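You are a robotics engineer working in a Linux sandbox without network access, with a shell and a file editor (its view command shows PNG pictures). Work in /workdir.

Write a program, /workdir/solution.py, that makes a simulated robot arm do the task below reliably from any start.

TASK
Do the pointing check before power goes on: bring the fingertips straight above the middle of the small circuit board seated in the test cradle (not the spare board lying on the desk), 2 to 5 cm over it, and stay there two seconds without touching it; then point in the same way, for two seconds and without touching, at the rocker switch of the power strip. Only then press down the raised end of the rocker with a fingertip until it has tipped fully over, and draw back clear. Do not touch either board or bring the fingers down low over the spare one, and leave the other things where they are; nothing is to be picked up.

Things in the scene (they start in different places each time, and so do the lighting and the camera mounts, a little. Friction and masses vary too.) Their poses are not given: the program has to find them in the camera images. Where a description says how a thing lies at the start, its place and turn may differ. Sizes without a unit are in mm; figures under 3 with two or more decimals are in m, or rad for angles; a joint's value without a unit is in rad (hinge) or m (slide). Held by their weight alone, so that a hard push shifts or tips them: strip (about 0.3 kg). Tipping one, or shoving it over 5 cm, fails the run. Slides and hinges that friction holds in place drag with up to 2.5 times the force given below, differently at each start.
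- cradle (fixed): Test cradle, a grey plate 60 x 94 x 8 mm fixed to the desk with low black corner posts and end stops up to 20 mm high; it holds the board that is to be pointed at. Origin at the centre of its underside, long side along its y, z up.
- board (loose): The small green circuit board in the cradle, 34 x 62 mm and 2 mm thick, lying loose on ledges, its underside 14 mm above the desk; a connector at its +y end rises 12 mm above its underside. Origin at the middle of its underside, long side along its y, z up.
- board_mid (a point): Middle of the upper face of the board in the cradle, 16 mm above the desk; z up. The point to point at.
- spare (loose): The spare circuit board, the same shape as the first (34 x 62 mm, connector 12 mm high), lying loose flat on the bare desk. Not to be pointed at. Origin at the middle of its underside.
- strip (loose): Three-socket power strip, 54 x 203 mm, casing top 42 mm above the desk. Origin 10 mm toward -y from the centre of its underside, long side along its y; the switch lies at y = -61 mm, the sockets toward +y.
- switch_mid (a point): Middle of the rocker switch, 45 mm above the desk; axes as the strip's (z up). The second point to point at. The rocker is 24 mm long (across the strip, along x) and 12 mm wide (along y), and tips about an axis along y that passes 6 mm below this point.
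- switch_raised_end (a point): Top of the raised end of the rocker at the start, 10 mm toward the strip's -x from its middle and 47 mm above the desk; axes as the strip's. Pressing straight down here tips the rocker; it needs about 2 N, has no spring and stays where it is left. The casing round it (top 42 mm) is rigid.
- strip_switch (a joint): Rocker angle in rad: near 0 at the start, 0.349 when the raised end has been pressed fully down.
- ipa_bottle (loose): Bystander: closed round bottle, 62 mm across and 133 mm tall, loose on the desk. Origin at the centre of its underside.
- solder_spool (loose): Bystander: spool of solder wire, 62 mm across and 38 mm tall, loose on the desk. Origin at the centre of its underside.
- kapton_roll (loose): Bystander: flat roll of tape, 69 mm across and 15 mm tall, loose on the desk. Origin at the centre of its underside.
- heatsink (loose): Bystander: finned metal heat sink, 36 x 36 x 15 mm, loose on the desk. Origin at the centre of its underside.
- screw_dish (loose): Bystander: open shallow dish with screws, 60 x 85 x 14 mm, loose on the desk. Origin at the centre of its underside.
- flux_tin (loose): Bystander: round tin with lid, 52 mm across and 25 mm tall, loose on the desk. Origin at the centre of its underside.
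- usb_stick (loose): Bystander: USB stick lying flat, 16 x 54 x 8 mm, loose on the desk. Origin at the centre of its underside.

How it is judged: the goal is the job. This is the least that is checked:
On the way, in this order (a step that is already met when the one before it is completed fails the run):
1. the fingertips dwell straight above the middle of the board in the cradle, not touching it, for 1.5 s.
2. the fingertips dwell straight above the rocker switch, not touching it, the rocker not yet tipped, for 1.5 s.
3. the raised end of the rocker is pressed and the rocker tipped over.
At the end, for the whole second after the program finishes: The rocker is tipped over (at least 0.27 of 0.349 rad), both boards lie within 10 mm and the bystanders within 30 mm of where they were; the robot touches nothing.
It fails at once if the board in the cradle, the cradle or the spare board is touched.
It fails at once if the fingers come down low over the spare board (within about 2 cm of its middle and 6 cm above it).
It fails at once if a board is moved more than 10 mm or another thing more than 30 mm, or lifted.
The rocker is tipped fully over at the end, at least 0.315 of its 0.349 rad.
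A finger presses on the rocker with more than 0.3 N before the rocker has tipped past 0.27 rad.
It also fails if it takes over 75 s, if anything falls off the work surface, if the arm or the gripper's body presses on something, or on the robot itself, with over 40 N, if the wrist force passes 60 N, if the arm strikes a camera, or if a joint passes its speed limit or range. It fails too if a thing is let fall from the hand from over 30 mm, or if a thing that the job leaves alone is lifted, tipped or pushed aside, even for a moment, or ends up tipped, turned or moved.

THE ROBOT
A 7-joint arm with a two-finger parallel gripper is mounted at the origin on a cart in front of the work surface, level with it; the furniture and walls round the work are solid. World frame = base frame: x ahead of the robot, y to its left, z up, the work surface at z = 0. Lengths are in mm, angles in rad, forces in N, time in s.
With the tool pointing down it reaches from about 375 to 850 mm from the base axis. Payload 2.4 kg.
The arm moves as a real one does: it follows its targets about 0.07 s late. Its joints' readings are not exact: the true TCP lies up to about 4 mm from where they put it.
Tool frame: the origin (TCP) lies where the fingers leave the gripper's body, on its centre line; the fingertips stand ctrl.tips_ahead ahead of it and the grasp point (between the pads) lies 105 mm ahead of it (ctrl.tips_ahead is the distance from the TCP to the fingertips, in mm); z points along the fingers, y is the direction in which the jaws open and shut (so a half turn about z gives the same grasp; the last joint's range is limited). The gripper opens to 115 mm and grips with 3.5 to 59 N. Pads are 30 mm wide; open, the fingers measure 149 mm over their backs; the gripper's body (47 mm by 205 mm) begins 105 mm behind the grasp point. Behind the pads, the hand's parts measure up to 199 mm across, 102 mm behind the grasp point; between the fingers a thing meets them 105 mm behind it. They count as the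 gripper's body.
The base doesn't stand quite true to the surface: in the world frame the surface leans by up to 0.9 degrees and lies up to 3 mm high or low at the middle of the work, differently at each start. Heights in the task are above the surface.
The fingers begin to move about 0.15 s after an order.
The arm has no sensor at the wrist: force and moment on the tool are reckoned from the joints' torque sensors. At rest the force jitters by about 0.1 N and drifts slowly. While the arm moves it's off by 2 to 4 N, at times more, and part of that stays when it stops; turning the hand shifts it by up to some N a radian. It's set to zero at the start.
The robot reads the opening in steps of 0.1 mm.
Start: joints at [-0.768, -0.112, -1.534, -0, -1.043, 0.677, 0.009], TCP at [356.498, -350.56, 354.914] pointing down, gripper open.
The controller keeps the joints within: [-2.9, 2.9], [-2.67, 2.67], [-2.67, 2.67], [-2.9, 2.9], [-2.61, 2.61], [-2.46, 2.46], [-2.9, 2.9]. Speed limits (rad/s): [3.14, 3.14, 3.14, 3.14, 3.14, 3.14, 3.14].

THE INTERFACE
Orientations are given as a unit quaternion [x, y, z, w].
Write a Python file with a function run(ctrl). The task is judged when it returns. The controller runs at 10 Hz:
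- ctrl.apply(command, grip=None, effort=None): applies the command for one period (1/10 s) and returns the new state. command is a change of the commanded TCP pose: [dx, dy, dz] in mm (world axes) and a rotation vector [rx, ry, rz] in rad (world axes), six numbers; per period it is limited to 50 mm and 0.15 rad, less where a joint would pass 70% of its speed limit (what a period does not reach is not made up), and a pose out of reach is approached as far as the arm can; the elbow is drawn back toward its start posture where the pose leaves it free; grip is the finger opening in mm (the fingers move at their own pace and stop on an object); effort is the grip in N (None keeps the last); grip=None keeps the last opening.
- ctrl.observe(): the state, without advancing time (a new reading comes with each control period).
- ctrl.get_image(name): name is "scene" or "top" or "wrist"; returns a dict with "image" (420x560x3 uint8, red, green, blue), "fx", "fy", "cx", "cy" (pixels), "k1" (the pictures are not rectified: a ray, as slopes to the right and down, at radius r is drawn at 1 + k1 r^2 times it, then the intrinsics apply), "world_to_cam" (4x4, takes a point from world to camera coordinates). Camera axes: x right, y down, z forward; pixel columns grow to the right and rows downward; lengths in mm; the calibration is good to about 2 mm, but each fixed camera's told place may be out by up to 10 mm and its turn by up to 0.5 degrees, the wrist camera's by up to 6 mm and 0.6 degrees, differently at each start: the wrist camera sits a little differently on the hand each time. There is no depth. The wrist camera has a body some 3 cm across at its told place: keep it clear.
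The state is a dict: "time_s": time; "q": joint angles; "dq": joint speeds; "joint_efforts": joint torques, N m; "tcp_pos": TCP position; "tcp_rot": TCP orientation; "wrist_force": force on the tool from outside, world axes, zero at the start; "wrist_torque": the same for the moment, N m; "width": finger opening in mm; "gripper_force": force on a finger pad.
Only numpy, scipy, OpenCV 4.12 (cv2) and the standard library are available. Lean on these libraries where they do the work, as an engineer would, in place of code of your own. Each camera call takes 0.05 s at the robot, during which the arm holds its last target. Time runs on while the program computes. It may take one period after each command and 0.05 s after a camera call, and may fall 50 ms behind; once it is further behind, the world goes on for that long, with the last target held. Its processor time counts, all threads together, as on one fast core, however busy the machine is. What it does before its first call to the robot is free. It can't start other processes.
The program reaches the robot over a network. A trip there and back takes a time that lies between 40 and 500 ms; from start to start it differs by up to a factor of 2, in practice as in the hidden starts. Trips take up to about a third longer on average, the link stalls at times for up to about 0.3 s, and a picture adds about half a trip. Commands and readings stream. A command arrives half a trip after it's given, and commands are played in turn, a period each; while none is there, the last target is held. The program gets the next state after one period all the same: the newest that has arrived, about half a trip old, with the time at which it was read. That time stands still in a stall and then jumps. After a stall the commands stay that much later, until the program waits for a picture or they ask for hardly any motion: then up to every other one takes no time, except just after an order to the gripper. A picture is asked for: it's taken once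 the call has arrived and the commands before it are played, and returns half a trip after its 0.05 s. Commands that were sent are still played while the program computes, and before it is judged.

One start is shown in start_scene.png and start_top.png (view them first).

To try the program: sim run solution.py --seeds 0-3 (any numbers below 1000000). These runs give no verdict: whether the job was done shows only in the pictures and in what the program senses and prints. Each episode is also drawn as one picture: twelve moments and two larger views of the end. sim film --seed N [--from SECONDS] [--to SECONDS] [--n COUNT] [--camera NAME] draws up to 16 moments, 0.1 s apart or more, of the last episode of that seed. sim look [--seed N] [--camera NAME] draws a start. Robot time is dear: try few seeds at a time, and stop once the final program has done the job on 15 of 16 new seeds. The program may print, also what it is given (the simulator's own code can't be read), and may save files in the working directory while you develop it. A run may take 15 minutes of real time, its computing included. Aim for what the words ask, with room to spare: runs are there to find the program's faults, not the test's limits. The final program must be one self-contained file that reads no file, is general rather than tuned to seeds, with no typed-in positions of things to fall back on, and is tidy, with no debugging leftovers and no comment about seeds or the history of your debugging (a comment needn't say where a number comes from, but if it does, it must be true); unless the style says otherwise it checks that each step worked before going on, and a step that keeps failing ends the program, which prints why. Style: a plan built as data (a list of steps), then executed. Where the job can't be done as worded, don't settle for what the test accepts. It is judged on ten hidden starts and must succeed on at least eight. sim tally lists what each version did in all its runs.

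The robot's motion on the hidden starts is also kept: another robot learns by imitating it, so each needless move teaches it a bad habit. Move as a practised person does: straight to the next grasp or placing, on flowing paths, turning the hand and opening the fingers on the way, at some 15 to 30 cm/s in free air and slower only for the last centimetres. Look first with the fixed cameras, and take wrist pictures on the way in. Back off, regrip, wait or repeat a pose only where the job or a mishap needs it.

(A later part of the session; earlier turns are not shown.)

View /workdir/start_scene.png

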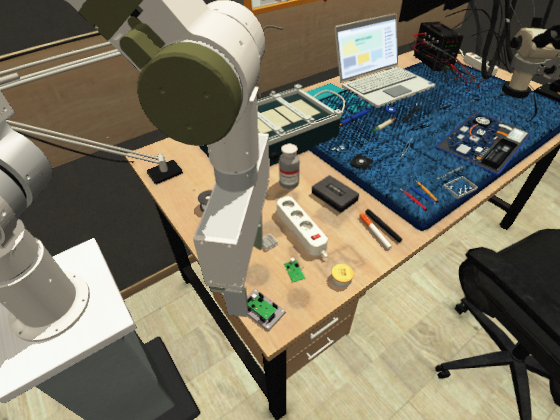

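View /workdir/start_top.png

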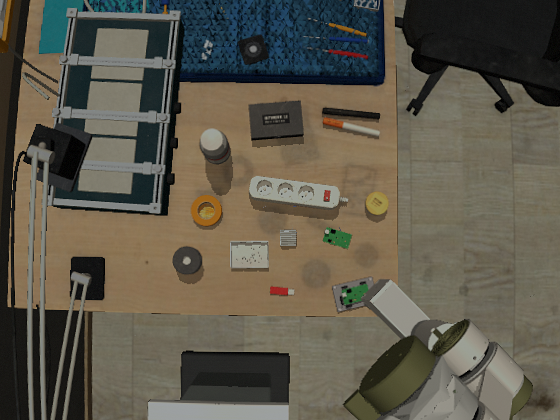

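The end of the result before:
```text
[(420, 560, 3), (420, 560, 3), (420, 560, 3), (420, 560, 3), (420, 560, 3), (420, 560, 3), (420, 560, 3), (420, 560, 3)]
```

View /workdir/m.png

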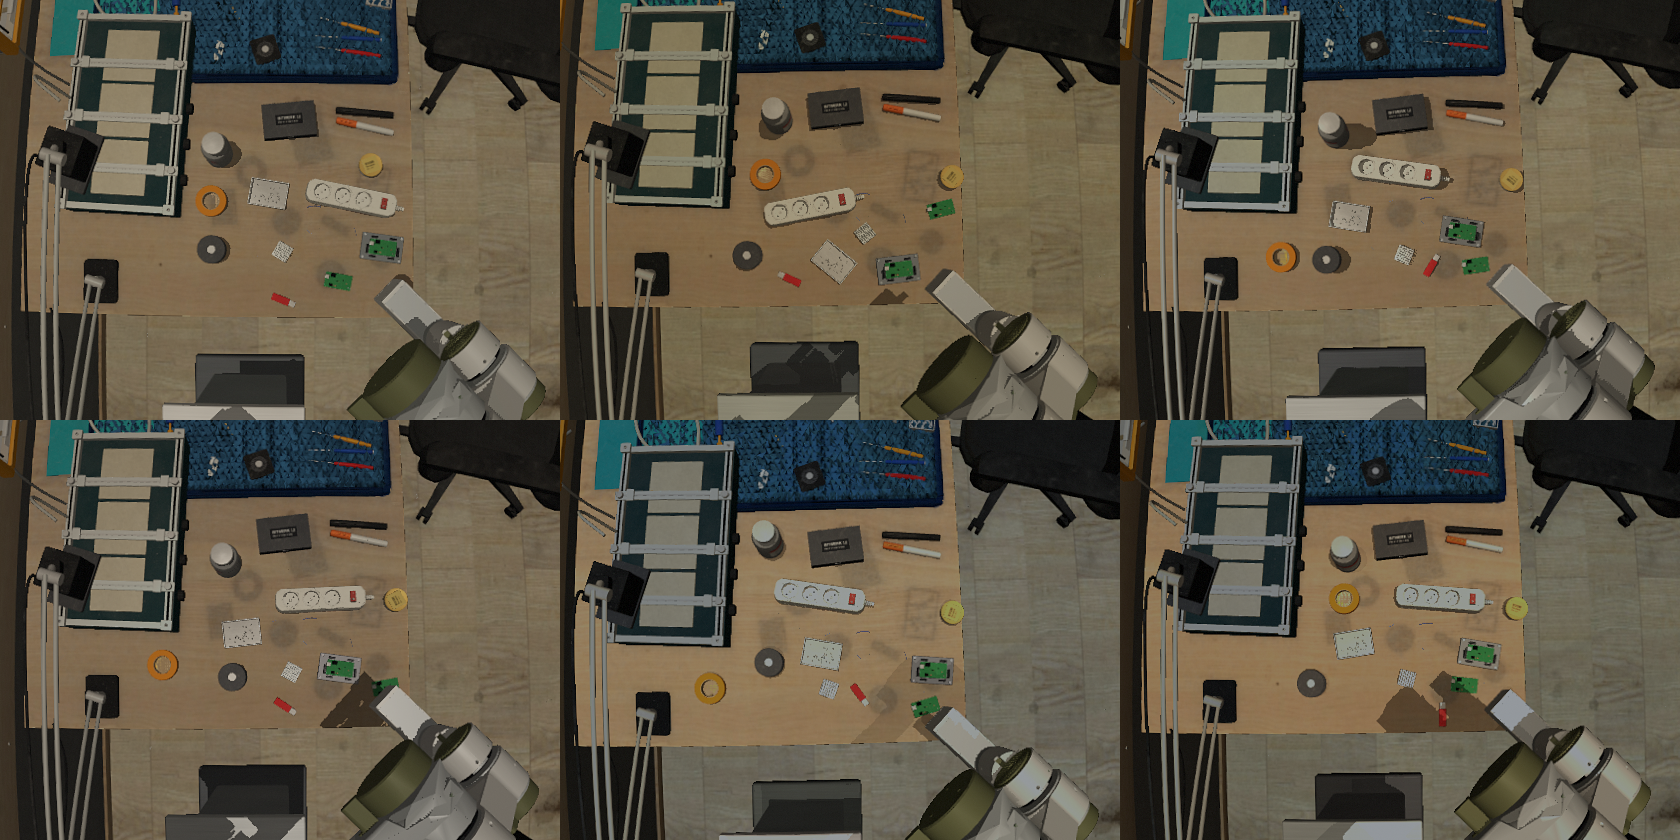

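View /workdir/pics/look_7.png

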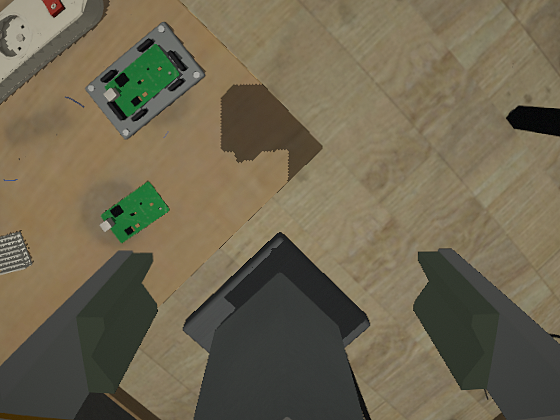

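```bash
cd /workdir; mkdir -p d; cat > probe.py <<'E'
import numpy as np, pickle, time, os
def run(ctrl):
    s=ctrl.observe(); out={'s':s}
    print(ctrl.tips_ahead, s, [a for a in dir(ctrl) if not a.startswith('_')])
    for n in ['top','scene','wrist']:
        out[n]=ctrl.get_image(n); print(n,{k:v for k,v in out[n].items() if k!='image'}, ctrl.observe()['time_s'])
    for i in range(15):
        s=ctrl.apply([0]*6,grip=0); print(s['time_s'],s['width'])
    out['closed']=ctrl.get_image('wrist')
    pickle.dump(out,open(f'd/p{len(os.listdir("d"))}.pkl','wb'))
E
sim run probe.py --seeds 0; ls d pics
```

```text
seed 0: ran (4.28 s)
  peaks (forces smoothed over 0.04 s; joint_speed as a share of its limit): {'wrist_N': 0.06, 'joint_speed': 0.0}
  printed:
    116.4 {'time_s': 0.0, 'q': array([-7.68134853e-01, -1.06423306e-01, -1.53370607e+00,  3.87924234e-05,
           -1.04573065e+00,  6.76862831e-01,  8.82908409e-03]), 'dq': array([-0.00136795, -0.00030334,  0.00019845,  0.00023323,  0.00064149,
            0.00100946,  0.00014737]), 'joint_efforts': array([-2.60348676e-01, -3.36837921e+01,  4.84576778e+01, -4.15829793e+00,
            2.90149494e+00,  4.24906060e-02,  1.30078887e-02]), 'tcp_pos': array([ 355.92811078, -349.94459468,  351.88790537]), 'tcp_rot': array([ 0.37877805,  0.92547827,  0.00155275, -0.00383975]), 'wrist_force': array([0., 0., 0.]), 'wrist_torque': array([-0.00170759, -0.00110453, -0.00256848]), 'gripper_force': 0.0, 'width': 115.304} ['PlanningError', 'apply', 'get_image', 'observe', 'tips_ahead']
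    top {'fx': 615.6366958637259, 'fy': 615.6366958637259, 'cx': 285.48214616151085, 'cy': 209.37364025025596, 'k1': -0.22182688689245972, 'world_to_cam': array([[-1.73091144e-04, -9.99976047e-01, -6.91916531e-03,
            -1.13895412e+02],
           [-9.96001567e-01,  7.90522674e-04, -8.93322621e-02,
             5.92805086e+02],
           [ 8.93355921e-02,  6.87603687e-03, -9.95977847e-01,
             1.32687553e+03],
           [ 0.00000000e+00,  0.00000000e+00,  0.00000000e+00,
             1.00000000e+00]])} 0.25
    scene {'fx': 352.06648311774126, 'fy': 352.06648311774126, 'cx': 277.07702723231534, 'cy': 214.9527534855283, 'k1': -0.06462459001134953, 'world_to_cam': array([[ 8.24020564e-01, -5.65668314e-01, -3.17721188e-02,
            -5.41282486e+02],
           [-4.24824112e-01, -5.79800220e-01, -6.95238217e-01,
             1.98350872e+02],
           [ 3.74852749e-01,  5.86388150e-01, -7.18076844e-01,
             8.37185828e+02],
           [ 0.00000000e+00,  0.00000000e+00,  0.00000000e+00,
             1.00000000e+00]])} 0.5917
    wrist {'fx': 470.30866845662354, 'fy': 470.30866845662354, 'cx': 281.29444968804705, 'cy': 211.5389156552576, 'k1': -0.15982247179368353, 'world_to_cam': array([[-7.01326712e-01, -7.12839948e-01, -2.26062364e-04,
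             8.53102044e-01],
           [-6.89070137e-01,  6.77859533e-01,  2.56298264e-01,
             4.48369819e+02],
           [-1.82546403e-01,  1.79904592e-01, -9.66597718e-01,
             5.61378648e+02],
           [ 0.00000000e+00,  0.00000000e+00,  0.00000000e+00,
             1.00000000e+00]])} 0.975
    1.0583 115.304
    1.175 115.304
    1.2583 115.304
    1.3667 115.16200000000002
    1.4583 107.63600000000001
    1.5583 95.85000000000001
    1.6667 82.50200000000001
    1.75 72.13600000000001
    1.85 59.782000000000004
    1.9417 48.422
    2.0667 32.944
    2.175 19.454000000000004
    2.2667 8.094000000000001
    2.375 0.8520000000000001
    2.475 0.42600000000000005
seed 0 drawn, picture: /workdir/pics/film_1_0.png
1 run
d:
p0.pkl

pics:
film_1_0.png
look_1.png
look_2.png
look_3.png
look_4.png
look_5.png
look_6.png
look_7.png
look_8.png
```

```bash
cd /workdir; python3 -c "
import cv2,numpy as np,pickle
from scipy.spatial.transform import Rotation as R
np.set_printoptions(precision=3,suppress=True)
d=pickle.load(open('d/p0.pkl','rb'))
s=d['s'];T=np.eye(4);T[:3,:3]=R.from_quat(s['tcp_rot']).as_matrix();T[:3,3]=s['tcp_pos']
print(T);print(np.linalg.inv(d['wrist']['world_to_cam']@T))
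for n in ['top','scene']:print(np.linalg.inv(d[n]['world_to_cam'])[:3,3])
up=lambda i,k:cv2.resize(i[...,::-1],None,fx=k,fy=k,interpolation=cv2.INTER_CUBIC)
cv2.imwrite('m.png',np.vstack([np.hstack([up(d['closed']['image'],1.5),up(d['scene']['image'],1.5)]),np.hstack([up(d['top']['image'][170:310,260:428],5)[:630],up(d['wrist']['image'][:210,:280],3)])]))"
```

View /workdir/m.png

View /workdir/pics/film_1_0.png

```text
[[  -0.713    0.701   -0.006  355.928]
 [   0.701    0.713    0.006 -349.945]
 [   0.008   -0.      -1.     351.888]
 [   0.       0.       0.       1.   ]]
[[  0.      0.969   0.248 -77.498]
 [ -1.      0.      0.      0.563]
 [  0.     -0.248   0.969 -76.468]
 [  0.      0.      0.      1.   ]]
[ 471.878 -123.485 1373.707]
[ 216.471 -682.098  721.867]
```

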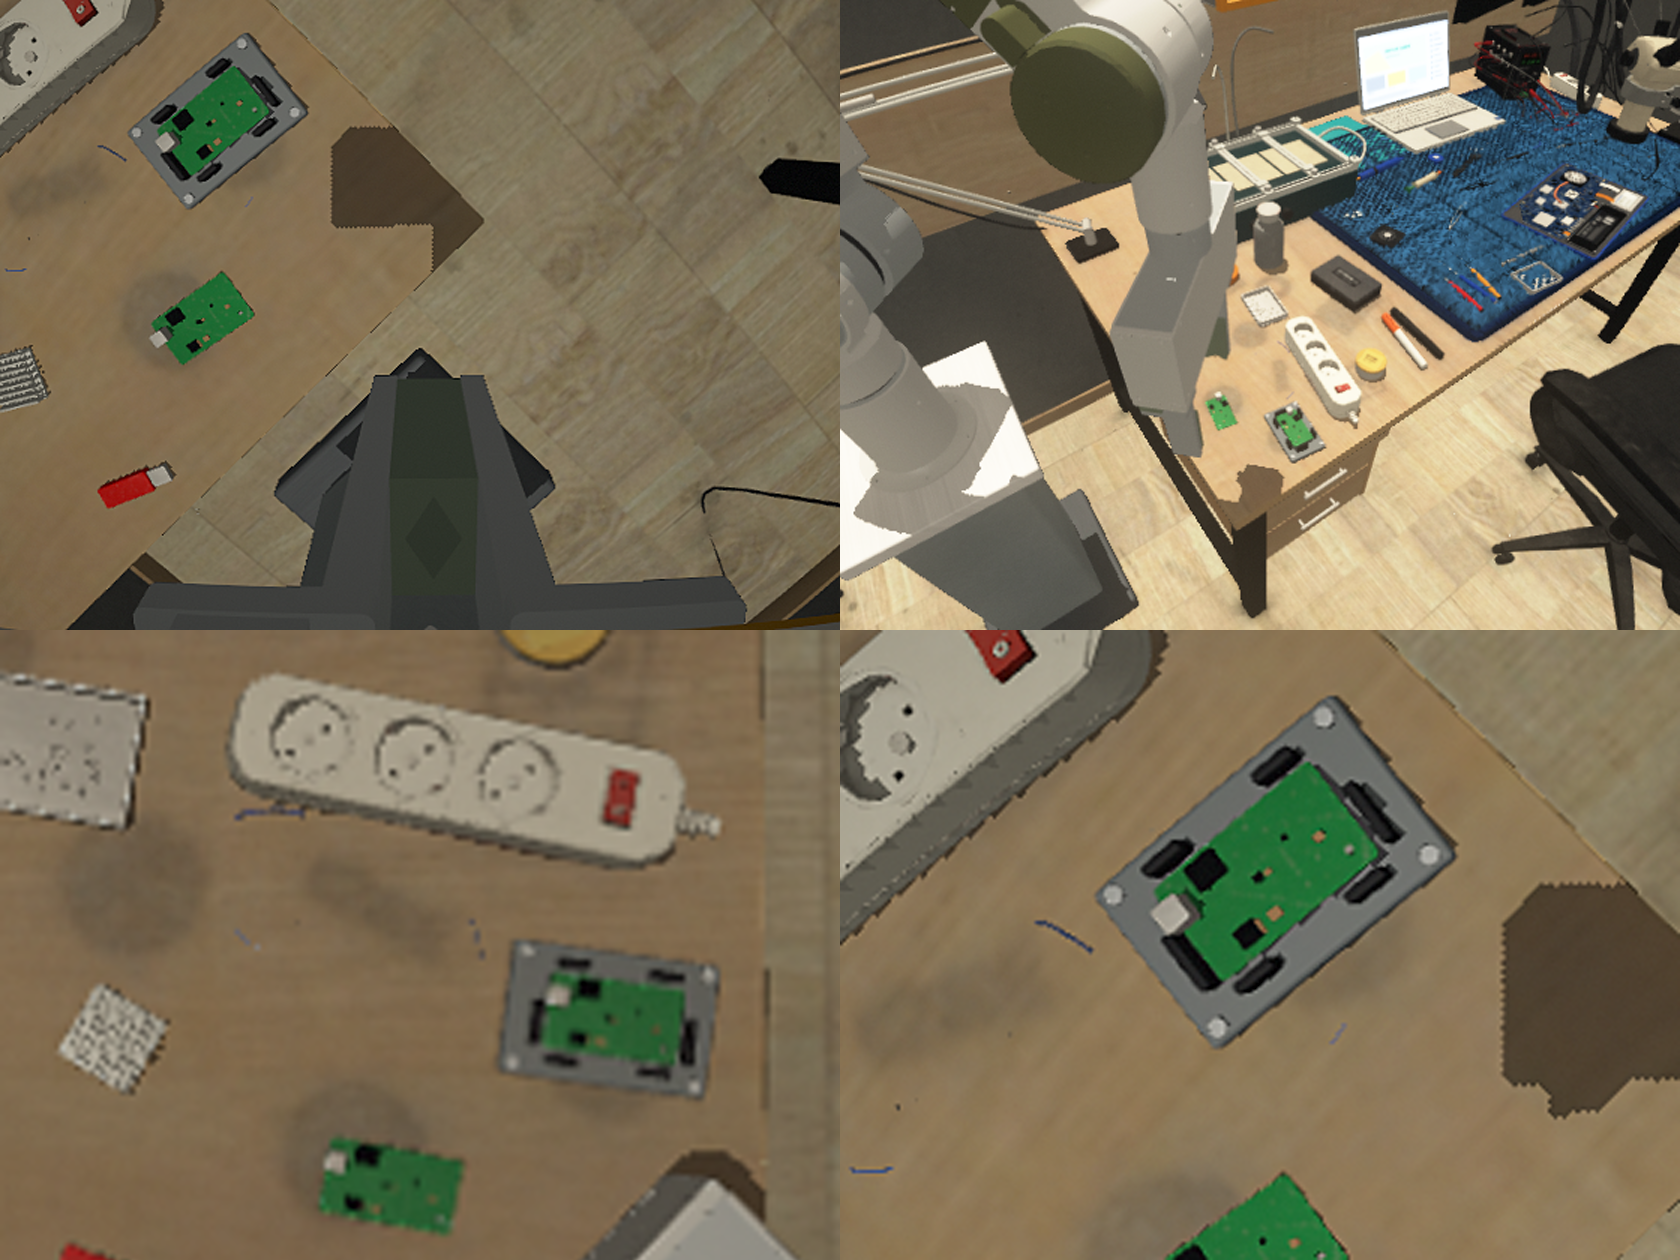

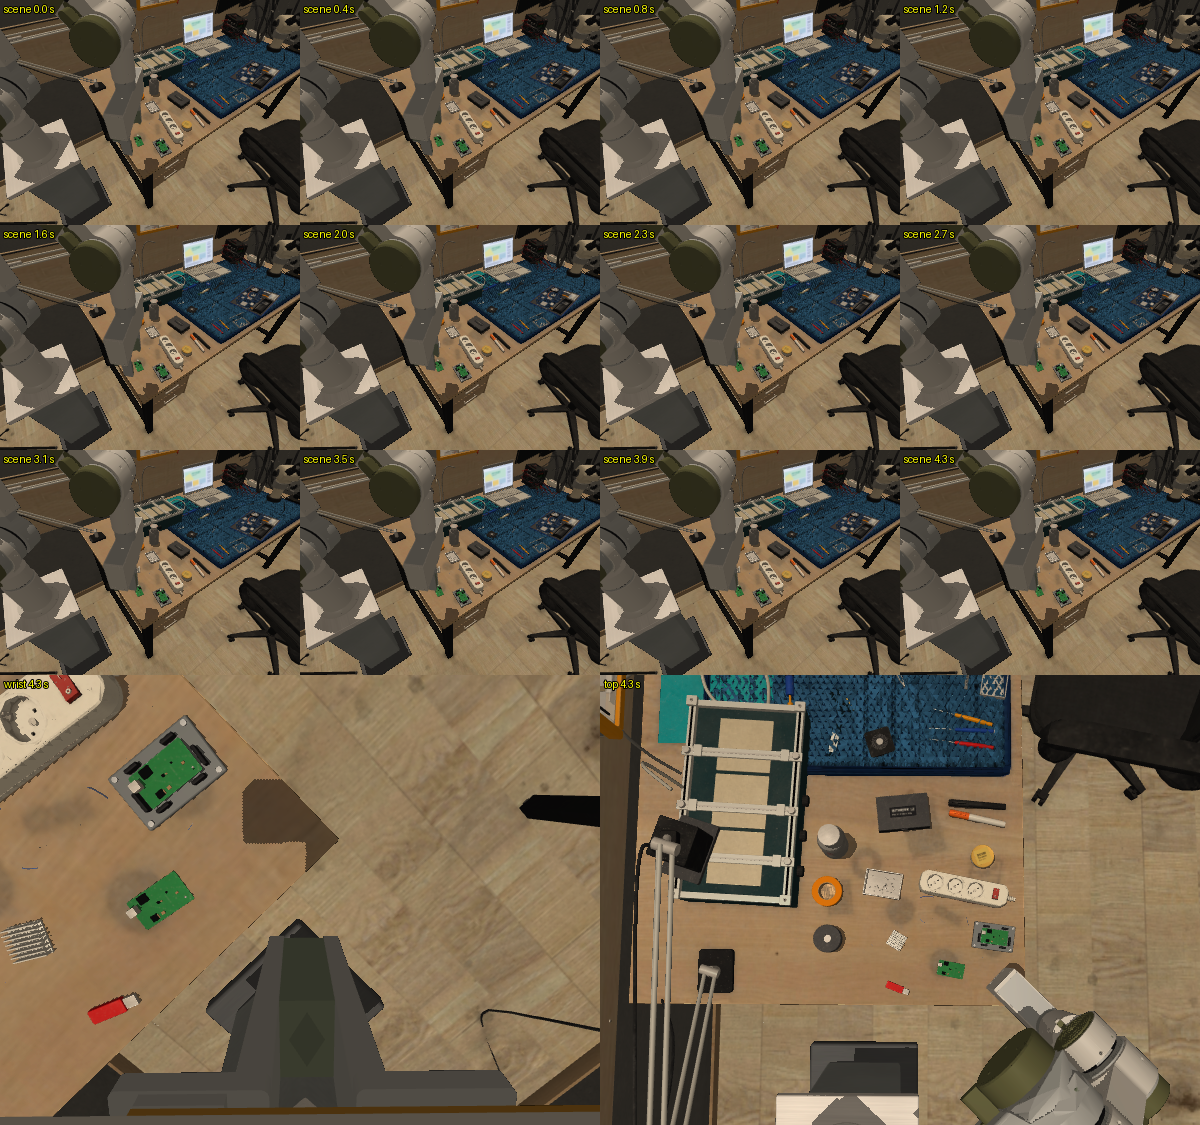

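```bash
cd /workdir; python3 -c "
import cv2,numpy as np,pickle
d=pickle.load(open('d/p0.pkl','rb'))
up=lambda i,k:cv2.resize(cv2.convertScaleAbs(i[...,::-1],alpha=2),None,fx=k,fy=k,interpolation=cv2.INTER_NEAREST)
w=d['wrist']['image'];c=d['closed']['image']
cv2.imwrite('m.png',np.hstack([up(w[235:400,70:170],6),up(c[235:400,235:335],6),up(w[235:400,405:505],6)]))"
for s in $(seq 6 25); do sim look --seed $s --camera top >/dev/null; done
python3 -c "
import cv2,numpy as np
I=[cv2.imread(f'pics/look_{i}.png')[90:340,150:450] for i in range(9,29)]
cv2.imwrite('m2.png',np.vstack([np.hstack(I[i:i+5]) for i in range(0,20,5)]))"
```

View /workdir/m.png

View /workdir/m2.png

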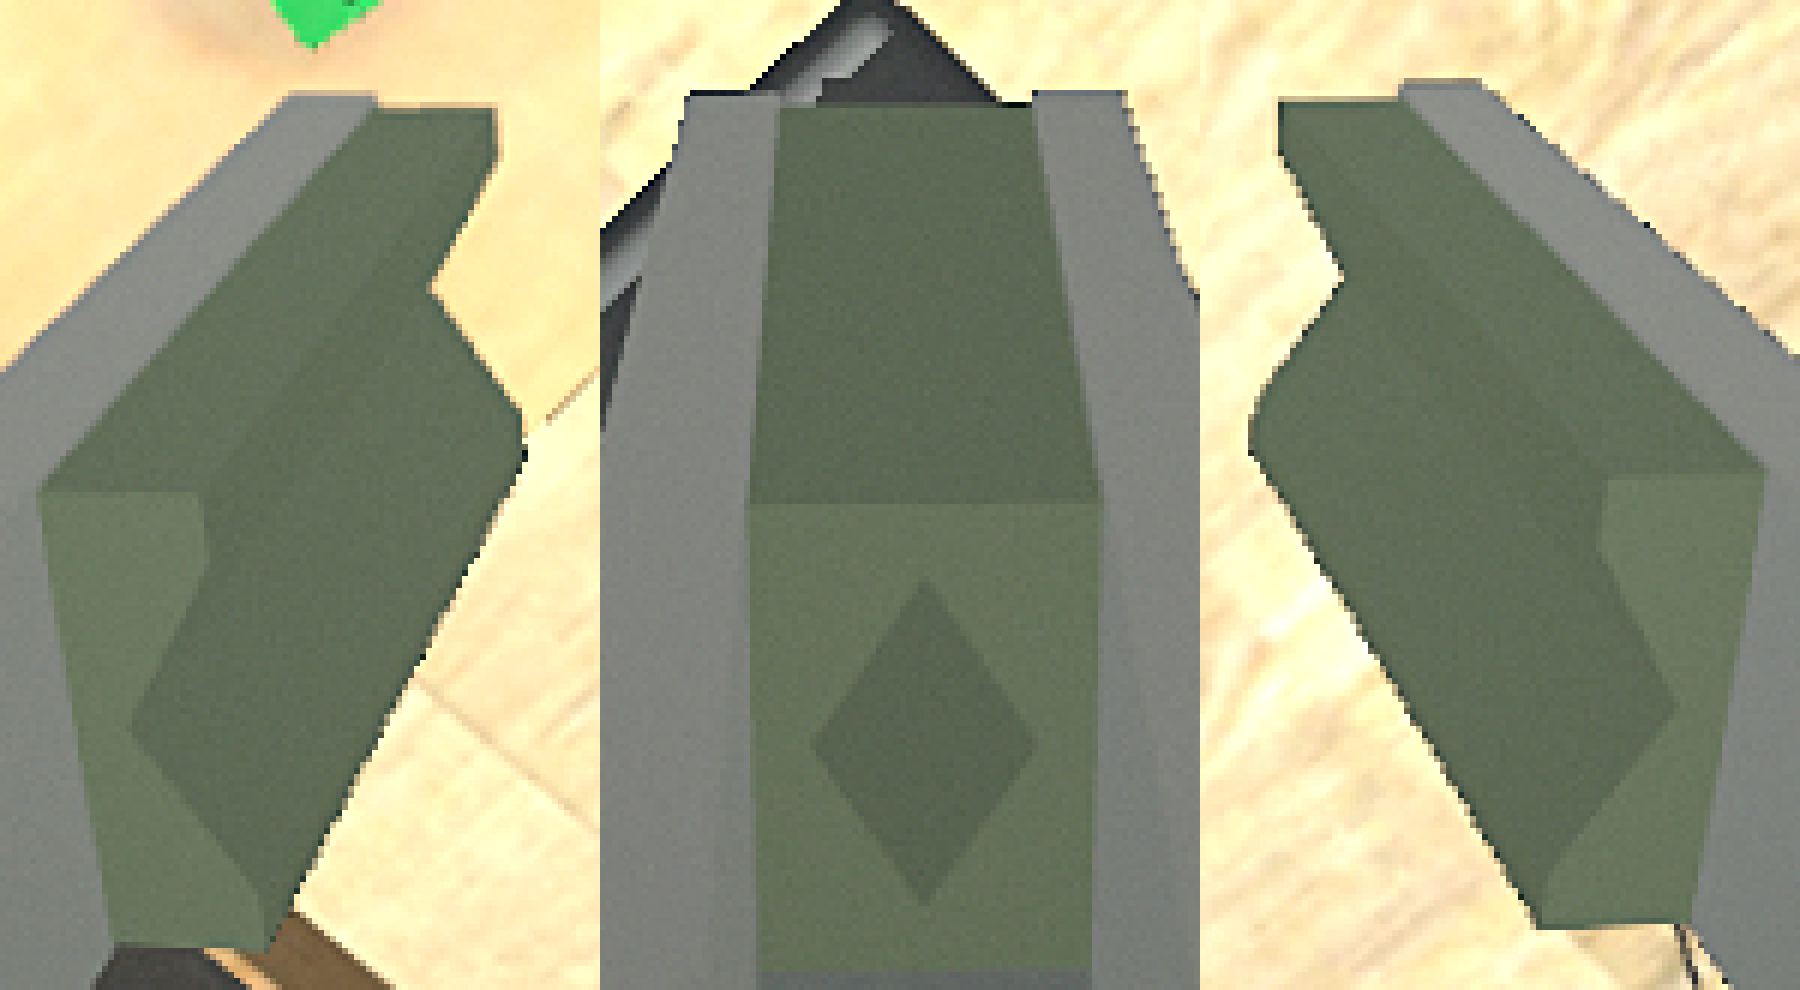

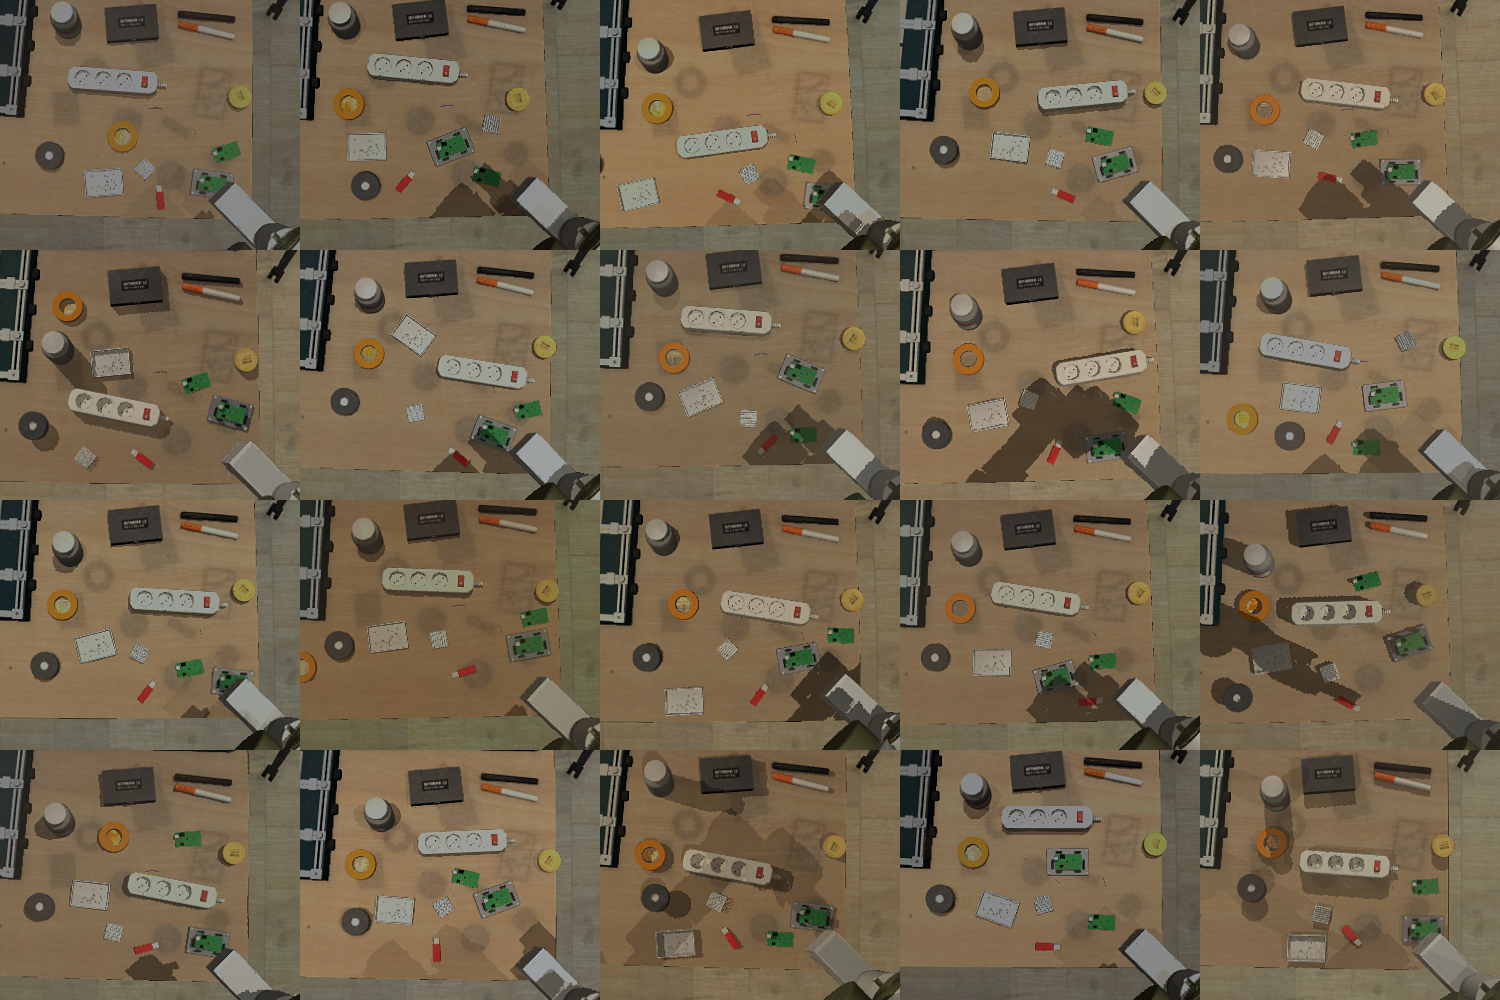

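```bash
cd /workdir; cat > vis.py <<'E'
import cv2
import numpy as np
from scipy.spatial.transform import Rotation

BOARD_SIZE=(34.,62.); BOARD_TOP=16.; CRADLE_SIZE=(60.,94.); SWITCH_TOP=45.

def turn(yaw):
    c,s=np.cos(yaw),np.sin(yaw); return np.array([[c,-s],[s,c]])

class View:
    def __init__(self, shot):
        self.image=shot['image']
        self.K=np.array([[shot['fx'],0,shot['cx']],[0,shot['fy'],shot['cy']],[0,0,1.]])
        self.dist=np.array([shot['k1'],0,0,0.])
        self.to_cam=np.array(shot['world_to_cam'],float)
    def project(self,pts):
        p=pts@self.to_cam[:3,:3].T+self.to_cam[:3,3]
        s=p[...,:2]/np.maximum(p[...,2:],1.)
        r2=np.minimum((s*s).sum(-1,keepdims=True),1.2)
        return s*(1+self.dist[0]*r2)*self.K[[0,1],[0,1]]+self.K[:2,2]

class Map:
    def __init__(self,view,centre,half,z,step):
        self.step=step; self.z=z
        self.corner=np.asarray(centre,float)-half
        n=int(2*half/step)
        g=np.stack(np.meshgrid(np.arange(n),np.arange(n)),-1)*step+self.corner
        uv=view.project(np.dstack([g,np.full((n,n),z)])).astype(np.float32)
        self.rgb=cv2.remap(view.image,uv,None,cv2.INTER_LINEAR)
        h,w=view.image.shape[:2]
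        self.seen=(uv[...,0]>0)&(uv[...,0]<w-1)&(uv[...,1]>0)&(uv[...,1]<h-1)
        r,g,b=cv2.split(np.log(self.rgb.astype(np.float32)+4))
        self.green=(g-np.maximum(r,b)>0.3)
        self.red=(r-g>0.7)&(g-b<0.4)
        self.warm=r-b
E
cat > t1.py <<'E'
from vis import *
import pickle
d=pickle.load(open('d/p0.pkl','rb'))
out=[]
for i in list(range(9,29)):
    sh=dict(d['top']);sh['image']=cv2.imread(f'pics/look_{i}.png')[...,::-1].copy()
    m=Map(View(sh),(510,-170),300,45,2.)
    desk=np.median(m.warm[100:220,50:250]); 
    o=m.rgb[...,::-1].copy()
    o[m.warm<desk-0.28]=(255,255,255);o[m.green]=(0,255,0);o[m.red]=(0,0,255)
    out.append(o);print(round(desk,2),end=' ')
cv2.imwrite('m.png',np.vstack([np.hstack(out[i:i+5]) for i in range(0,20,5)]))
E
python3 t1.py
```

View /workdir/m.png

```text
0.42 0.46 0.55 0.46 0.48 0.46 0.42 0.42 0.48 0.44 0.46 0.58 0.49 0.46 0.45 0.43 0.48 0.54 0.44 0.47
```

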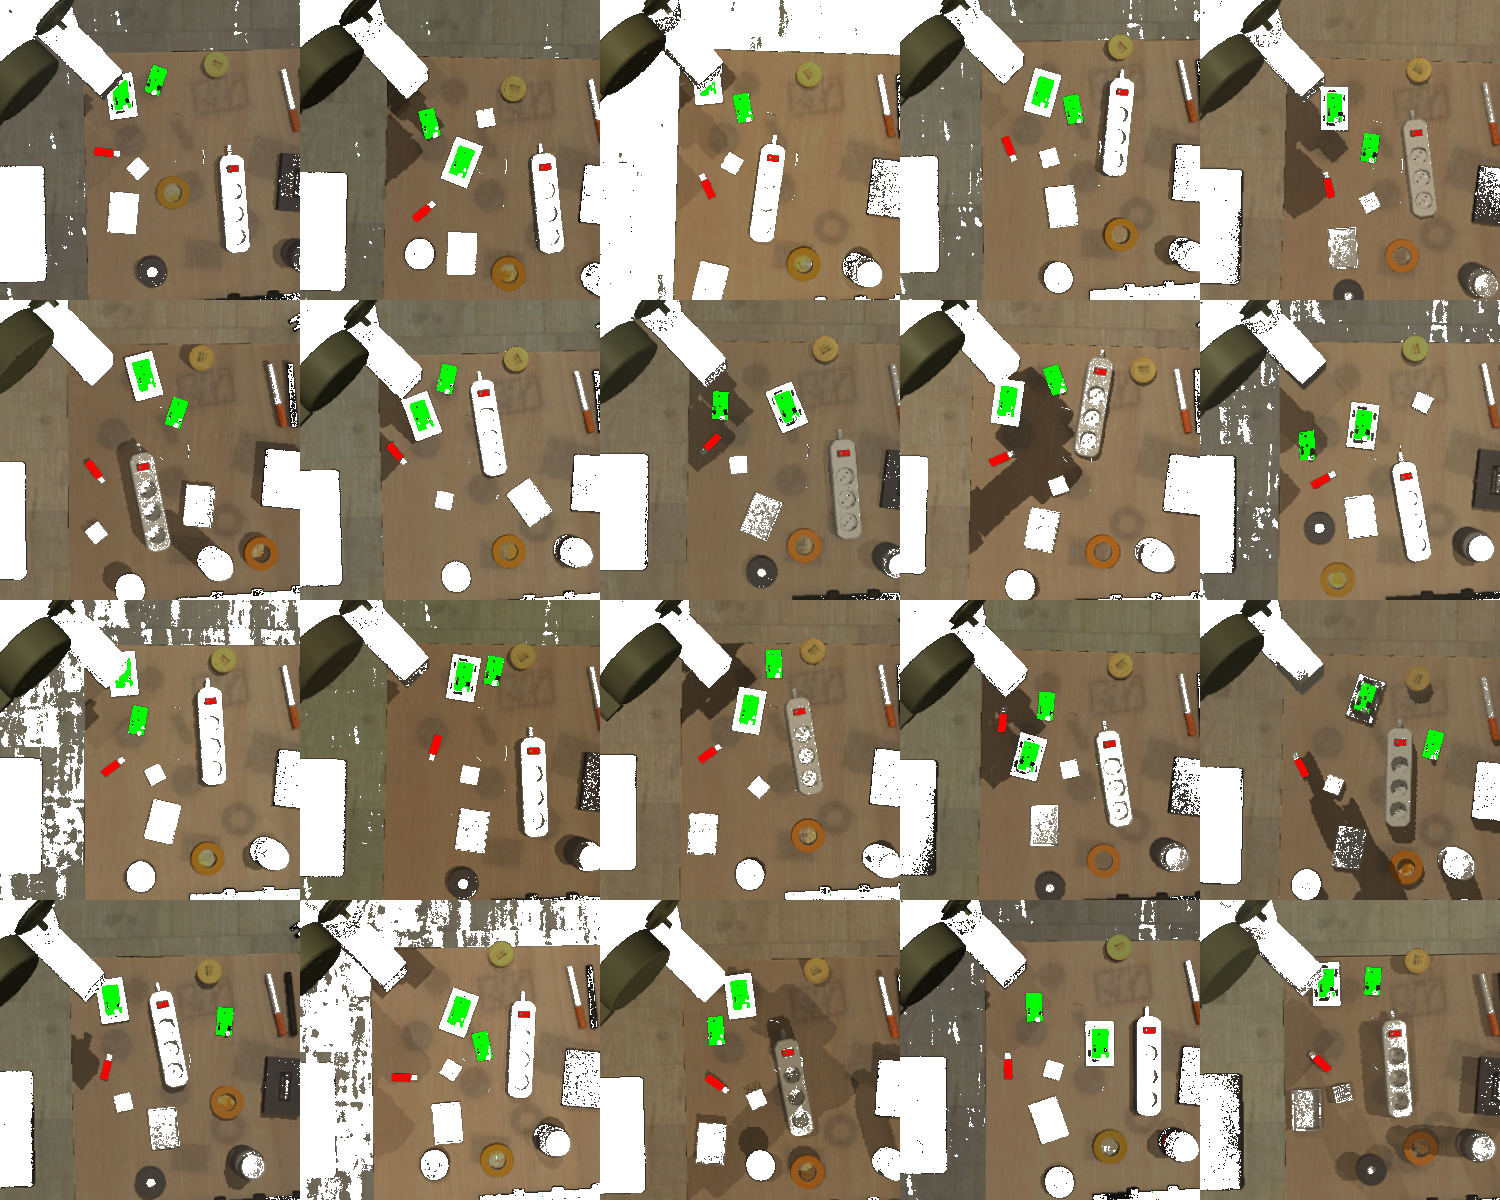

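```bash
cd /workdir; cat > solution.py <<'E'
"""Pointing check: point at the board in the cradle, point at the rocker switch, press the rocker."""
from dataclasses import dataclass

import cv2
import numpy as np
from scipy.ndimage import map_coordinates
from scipy.optimize import minimize
from scipy.spatial.transform import Rotation

PERIOD = 0.1
UP = np.array([0.0, 0.0, 1.0])

BOARD_SIZE = np.array([34.0, 62.0])
BOARD_TOP = 16.0
CRADLE_SIZE = np.array([60.0, 94.0])
STRIP_SIZE = np.array([54.0, 203.0])
STRIP_CENTRE = np.array([0.0, 71.0])  # from the switch, in the strip's axes
CASING_TOP = 42.0
ROCKER_SIZE = np.array([24.0, 12.0])
SWITCH_TOP = 45.0
PAD_EDGE = 14.0
WORK_CENTRE, WORK_HALF = (520.0, -150.0), 330.0


class StepFailed(Exception):
    pass


def turn(yaw):
    return Rotation.from_euler("z", yaw).as_matrix()


def outline(size, count=80):
    corners = np.array([[-1, -1], [1, -1], [1, 1], [-1, 1], [-1, -1]]) * np.asarray(size) / 2
    along = np.r_[0, np.cumsum(np.linalg.norm(np.diff(corners, axis=0), axis=1))]
    at = np.linspace(0, along[-1], count, endpoint=False)
    return np.column_stack([np.interp(at, along, c) for c in corners.T])


@dataclass
class Spot:
    pos: np.ndarray
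    yaw: float

    def at(self, x, y, z):
        return self.pos + turn(self.yaw) @ [x, y, z]


def sample(image, uv):
    return map_coordinates(image, [uv[..., 1], uv[..., 0]], order=1, mode="nearest")


class View:
    def __init__(self, shot, shift=(0.0, 0.0, 0.0)):
        self.image = shot["image"]
        self.focal = np.array([shot["fx"], shot["fy"]])
        self.centre = np.array([shot["cx"], shot["cy"]])
        self.k1 = shot["k1"]
        self.rot = np.array(shot["world_to_cam"])[:3, :3]
        self.offset = np.array(shot["world_to_cam"])[:3, 3] + shift
        self.eye = -self.rot.T @ self.offset

    def to_camera(self, points):
        return points @ self.rot.T + self.offset

    def to_pixels(self, points):
        slopes = points[..., :2] / points[..., 2:]
        r2 = np.minimum((slopes ** 2).sum(-1, keepdims=True), 1.0)
        return slopes * (1 + self.k1 * r2) * self.focal + self.centre

    def project(self, points):
        return self.to_pixels(self.to_camera(points))


class Map:
    """A view redrawn as a square patch of a level plane."""

    def __init__(self, view, centre, half, height, step):
        self.step, self.height = step, height
        self.corner = np.asarray(centre[:2]) - half
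        ticks = np.arange(0, 2 * half, step)
        xs, ys = np.meshgrid(ticks + self.corner[0], ticks + self.corner[1])
        uv = view.project(np.dstack([xs, ys, np.full_like(xs, height)])).astype(np.float32)
        self.rgb = cv2.remap(view.image, uv, None, cv2.INTER_LINEAR)
        r, g, b = cv2.split(np.log(self.rgb.astype(np.float32) + 4))
        self.green = g - np.maximum(r, b) > 0.3
        self.red = (r - g > 0.6) & (g - b < 0.35)
        self.warmth = r - b

    def warmth_at(self, xy):
        return sample(self.warmth, (xy - self.corner) / self.step)

    def rectangles(self, mask, gap):
        k = int(gap / self.step) | 1
        mask = cv2.morphologyEx(mask.astype(np.uint8), cv2.MORPH_OPEN, np.ones((2, 2), np.uint8), anchor=(0, 0)) if False else mask.astype(np.uint8)
        mask = cv2.morphologyEx(mask, cv2.MORPH_CLOSE, np.ones((k, k), np.uint8))
        for contour in cv2.findContours(mask, cv2.RETR_EXTERNAL, cv2.CHAIN_APPROX_SIMPLE)[0]:
            centre, size, angle = cv2.minAreaRect(contour)
            yaw = np.radians(angle + (90 if size[0] > size[1] else 0))
            yield (self.corner + np.array(centre) * self.step, (np.sort(size) + 1) * self.step, yaw)


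def find_board(plan):
    best = (0.15, None)
    for xy, size, yaw in plan.rectangles(plan.green, 5.0):
        if np.abs(size - BOARD_SIZE).max() > 9:
            continue
        axes = turn(yaw)[:2, :2].T
        plate = plan.warmth_at(xy + outline(CRADLE_SIZE - 10) @ axes)
        desk = plan.warmth_at(xy + outline(CRADLE_SIZE + 24) @ axes)
        score = np.percentile(desk, 60) - np.percentile(plate, 60)
        if score > best[0]:
            best = (score, Spot(np.r_[xy, plan.height], yaw))
    return best


def find_switch(plan):
    yaws = np.radians(np.arange(-180, 180, 1.5))
    axes = Rotation.from_euler("z", yaws).as_matrix()[:, :2, :2].transpose(0, 2, 1)
    inner = (outline(STRIP_SIZE - 10) + STRIP_CENTRE) @ axes
    outer = (outline(STRIP_SIZE + 12) + STRIP_CENTRE) @ axes
    best = (0.08, None)
    for xy, size, _ in plan.rectangles(plan.red, 4.0):
        if np.abs(size - ROCKER_SIZE[::-1]).max() > 8:
            continue
        contrast = np.clip(plan.warmth_at(xy + outer) - plan.warmth_at(xy + inner), -0.25, 0.25).mean(1)
        if contrast.max() > best[0]:
            best = (contrast.max(), Spot(np.r_[xy, plan.height], yaws[contrast.argmax()]))
    return best


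FINGER_OUTLINE = np.array([[-15, 15.5, 0], [-15, 9.4, 0], [-14, 9.4, 0], [-14, 0, 0], [-10, 0, 0],
                           [0, 5.7, 0], [10, 0, 0], [14, 0, 0], [14, 0, -20]], float)


def calibrate_wrist(shot, state, tips_ahead):
    view = View(shot)
    light = cv2.GaussianBlur(np.log(view.image.astype(np.float32).sum(2) + 12), (0, 0), 0.7)
    tool = Rotation.from_quat(state["tcp_rot"])
    points, normals = [], []
    for side in (1, -1):
        corners = (FINGER_OUTLINE + [0, state["width"] / 2, tips_ahead]) * [1, side, 1]
        corners = view.to_camera(tool.apply(corners) + state["tcp_pos"])
        for a, b in zip(corners, corners[1:]):
            du, dv = np.diff(view.to_pixels(np.array([a, b])), axis=0)[0]
            length = np.hypot(du, dv)
            for t in np.linspace(0, 1, int(length / 3) + 2)[1:-1]:
                points.append(a + t * (b - a))
                normals.append(side * np.array([dv, -du]) / length)
    points, normals = np.array(points), np.array(normals)

    def contrast(shift, roll=0.0):
        uv = view.to_pixels(points @ turn(roll).T + shift[..., None, :])
        return np.tanh(sample(light, uv + normals) - sample(light, uv - normals)).mean(-1)

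    ticks = np.arange(-7.0, 7.1, 1.0)
    grid = np.stack(np.meshgrid(ticks, ticks, ticks[::2]), -1).reshape(-1, 3)
    start = np.r_[grid[contrast(grid).argmax()], 0.0]
    fit = minimize(lambda p: -contrast(p[:3], p[3] / 100), start, method="Nelder-Mead",
                   options={"initial_simplex": start + np.vstack([np.zeros(4), 0.7 * np.eye(4)]), "xatol": 0.03, "fatol": 1e-4})
    shift = fit.x[:3] + turn(fit.x[3] / 100) @ points.mean(0) - points.mean(0)
    return shift, -fit.fun, fit.x[3], view.to_pixels(points @ turn(fit.x[3]/100).T + fit.x[:3])
E
cat > t1.py <<'E'
from solution import *
import pickle,time
np.set_printoptions(precision=2,suppress=True)
d=pickle.load(open('d/p0.pkl','rb'))
for i in list(range(1,7))+list(range(9,29)):
    sh=dict(d['top']);sh['image']=cv2.imread(f'pics/look_{i}.png')[...,::-1].copy()
    t=time.time()
    print(i,find_board(Map(View(sh),WORK_CENTRE,WORK_HALF,16,1.5)),find_switch(Map(View(sh),WORK_CENTRE,WORK_HALF,45,1.5)),round(time.time()-t,2))
t=time.time()
r=calibrate_wrist(d['wrist'],d['s'],116.4);print(r[:3],time.time()-t)
print(find_board(Map(View(d['wrist'],r[0]),WORK_CENTRE,WORK_HALF,16,1.5)))
im=cv2.resize(cv2.convertScaleAbs(d['wrist']['image'][...,::-1],alpha=2),None,fx=8,fy=8,interpolation=cv2.INTER_NEAREST)
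for u,v in r[3]: cv2.circle(im,(int(u*8+4),int(v*8+4)),3,(0,0,255),-1)
cv2.imwrite('m.png',np.hstack([im[235*8:350*8,90*8:180*8],im[235*8:350*8,395*8:485*8]]))
E
python3 t1.py
```

View /workdir/m.png

```text
1 (np.float32(0.40395495), Spot(pos=array([ 509.28, -327.92,   16.  ]), yaw=np.float64(3.011890050600209))) (np.float32(0.2201571), Spot(pos=array([ 604.92, -328.38,   45.  ]), yaw=np.float64(-0.15707963267948966))) 0.14
2 (np.float32(0.4115582), Spot(pos=array([ 462.01, -231.11,   16.  ]), yaw=np.float64(0.11065722283572099))) (np.float32(0.22547099), Spot(pos=array([ 614.01, -105.83,   45.  ]), yaw=np.float64(0.20943951023931956))) 0.1
3 (np.float32(0.3665691), Spot(pos=array([ 545.72, -238.67,   16.  ]), yaw=np.float64(2.994514256067987))) (np.float32(0.21508798), Spot(pos=array([ 668.41, -162.63,   45.  ]), yaw=np.float64(-0.10471975511965978))) 0.1
4 (np.float32(0.37881467), Spot(pos=array([ 508.21, -233.09,   16.  ]), yaw=np.float64(3.017237678069088))) (np.float32(0.21619639), Spot(pos=array([ 664.  , -260.25,   45.  ]), yaw=np.float64(0.05235987755982989))) 0.1
5 (np.float32(0.40965885), Spot(pos=array([ 504.03, -307.17,   16.  ]), yaw=np.float64(3.058451294360555))) (np.float32(0.23278722), Spot(pos=array([ 658.55, -127.64,   45.  ]), yaw=np.float64(-0.1308996938995747))) 0.11
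6 (np.float32(0.36523026), Spot(pos=array([ 540.2 , -279.28,   16.  ]), yaw=np.float64(2.950408180516585))) (np.float32(0.20868775), Spot(pos=array([ 658.75, -259.5 ,   45.  ]), yaw=np.float64(-0.05235987755982989))) 0.1
9 (np.float32(0.37884733), Spot(pos=array([ 450.79, -283.66,   16.  ]), yaw=np.float64(3.017237678069088))) (np.float32(0.21922927), Spot(pos=array([ 674.5 , -134.25,   45.  ]), yaw=np.float64(-0.05235987755982989))) 0.1
10 (np.float32(0.40364218), Spot(pos=array([ 533.65, -148.17,   16.  ]), yaw=np.float64(0.3547056266393267))) (np.float32(0.23786357), Spot(pos=array([ 699.08, -136.24,   45.  ]), yaw=np.float64(-0.07853981633974483))) 0.1
11 (0.15, None) (np.float32(0.2258728), Spot(pos=array([ 554.98, -154.63,   45.  ]), yaw=np.float64(0.15707963267948966))) 0.1
12 (np.float32(0.36227903), Spot(pos=array([ 495.34, -291.12,   16.  ]), yaw=np.float64(0.2629947476544315))) (np.float32(0.22055611), Spot(pos=array([ 653.61, -286.97,   45.  ]), yaw=np.float64(0.1308996938995747))) 0.1
13 (np.float32(0.34476092), Spot(pos=array([ 478. , -259.5,   16. ]), yaw=np.float64(3.141592653589793))) (np.float32(0.1982334), Spot(pos=array([ 642.61, -205.29,   45.  ]), yaw=np.float64(-0.10471975511965978))) 0.11
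14 (np.float32(0.44023293), Spot(pos=array([ 497.86, -324.36,   16.  ]), yaw=np.float64(2.886410288993109))) (np.float32(0.22678573), Spot(pos=array([ 496.09, -137.13,   45.  ]), yaw=np.float64(-0.1832595714594046))) 0.1
15 (np.float32(0.41162956), Spot(pos=array([ 451.32, -243.25,   16.  ]), yaw=np.float64(2.792821615123599))) (np.float32(0.2087858), Spot(pos=array([ 577.  , -284.25,   45.  ]), yaw=np.float64(-0.1308996938995747))) 0.1
16 (np.float32(0.3469707), Spot(pos=array([ 585.26, -260.61,   16.  ]), yaw=np.float64(2.7430701706934473))) (np.float32(0.21358693), Spot(pos=array([ 697.  , -164.25,   45.  ]), yaw=np.float64(-0.05235987755982989))) 0.1
17 (np.float32(0.38484198), Spot(pos=array([ 422.5, -271.5,   16. ]), yaw=np.float64(0.1418970511734888))) (np.float32(0.22263002), Spot(pos=array([ 610.  , -327.75,   45.  ]), yaw=np.float64(0.1832595714594046))) 0.1
18 (np.float32(0.35355288), Spot(pos=array([ 536.71, -223.15,   16.  ]), yaw=np.float64(0.12970256137769207))) (np.float32(0.23596194), Spot(pos=array([ 621.25, -117.75,   45.  ]), yaw=np.float64(-0.1832595714594046))) 0.1
19 (np.float32(0.36488497), Spot(pos=array([ 455.1 , -329.42,   16.  ]), yaw=np.float64(3.0385108756985866))) (np.float32(0.22134924), Spot(pos=array([ 630.25, -269.25,   45.  ]), yaw=np.float64(-0.05235987755982989))) 0.1
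20 (np.float32(0.37926522), Spot(pos=array([ 537.78, -320.73,   16.  ]), yaw=np.float64(0.1746722085244441))) (np.float32(0.23643069), Spot(pos=array([ 676.75, -168.75,   45.  ]), yaw=np.float64(-0.026179938779914945))) 0.1
21 (np.float32(0.39352855), Spot(pos=array([ 508.4 , -253.84,   16.  ]), yaw=np.float64(0.17985350493849095))) (np.float32(0.20538859), Spot(pos=array([ 608.06, -247.54,   45.  ]), yaw=np.float64(-0.1308996938995747))) 0.11
22 (np.float32(0.36951467), Spot(pos=array([ 466.05, -158.92,   16.  ]), yaw=np.float64(0.2662520433389506))) (np.float32(0.20765376), Spot(pos=array([ 628.03, -182.79,   45.  ]), yaw=np.float64(-0.15707963267948966))) 0.1
23 (np.float32(0.26292944), Spot(pos=array([ 541.75, -279.  ,   16.  ]), yaw=np.float64(0.3217505061777093))) (np.float32(0.21432933), Spot(pos=array([ 610.  , -186.75,   45.  ]), yaw=np.float64(0.026179938779914945))) 0.1
24 (np.float32(0.3502527), Spot(pos=array([ 432.47, -274.98,   16.  ]), yaw=np.float64(2.966920445065349))) (np.float32(0.20473652), Spot(pos=array([ 534.39, -261.78,   45.  ]), yaw=np.float64(-0.1832595714594046))) 0.1
25 (np.float32(0.381267), Spot(pos=array([ 528.41, -249.92,   16.  ]), yaw=np.float64(0.33473681202223543))) (np.float32(0.20733929), Spot(pos=array([ 658.  , -242.25,   45.  ]), yaw=np.float64(0.07853981633974483))) 0.11
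26 (np.float32(0.3839453), Spot(pos=array([ 489.58, -284.74,   16.  ]), yaw=np.float64(3.009041134024097))) (np.float32(0.21300869), Spot(pos=array([ 585.35, -165.56,   45.  ]), yaw=np.float64(-0.15707963267948966))) 0.11
27 (np.float32(0.38291296), Spot(pos=array([ 613., -186.,   16.]), yaw=np.float64(0.0))) (np.float32(0.23280743), Spot(pos=array([ 707.5 , -210.75,   45.  ]), yaw=np.float64(0.0))) 0.1
28 (np.float32(0.31906933), Spot(pos=array([ 461.23, -309.1 ,   16.  ]), yaw=np.float64(3.0916342815429423))) (np.float32(0.20829216), Spot(pos=array([ 599.5 , -203.25,   45.  ]), yaw=np.float64(-0.05235987755982989))) 0.1
(array([ 0.99,  3.86, -1.62]), np.float64(0.5627158880233765), np.float64(-0.6596424294782559)) 0.06885933876037598
(np.float32(0.4661334), Spot(pos=array([ 505.69, -325.62,   16.  ]), yaw=np.float64(2.995580319452346)))
```

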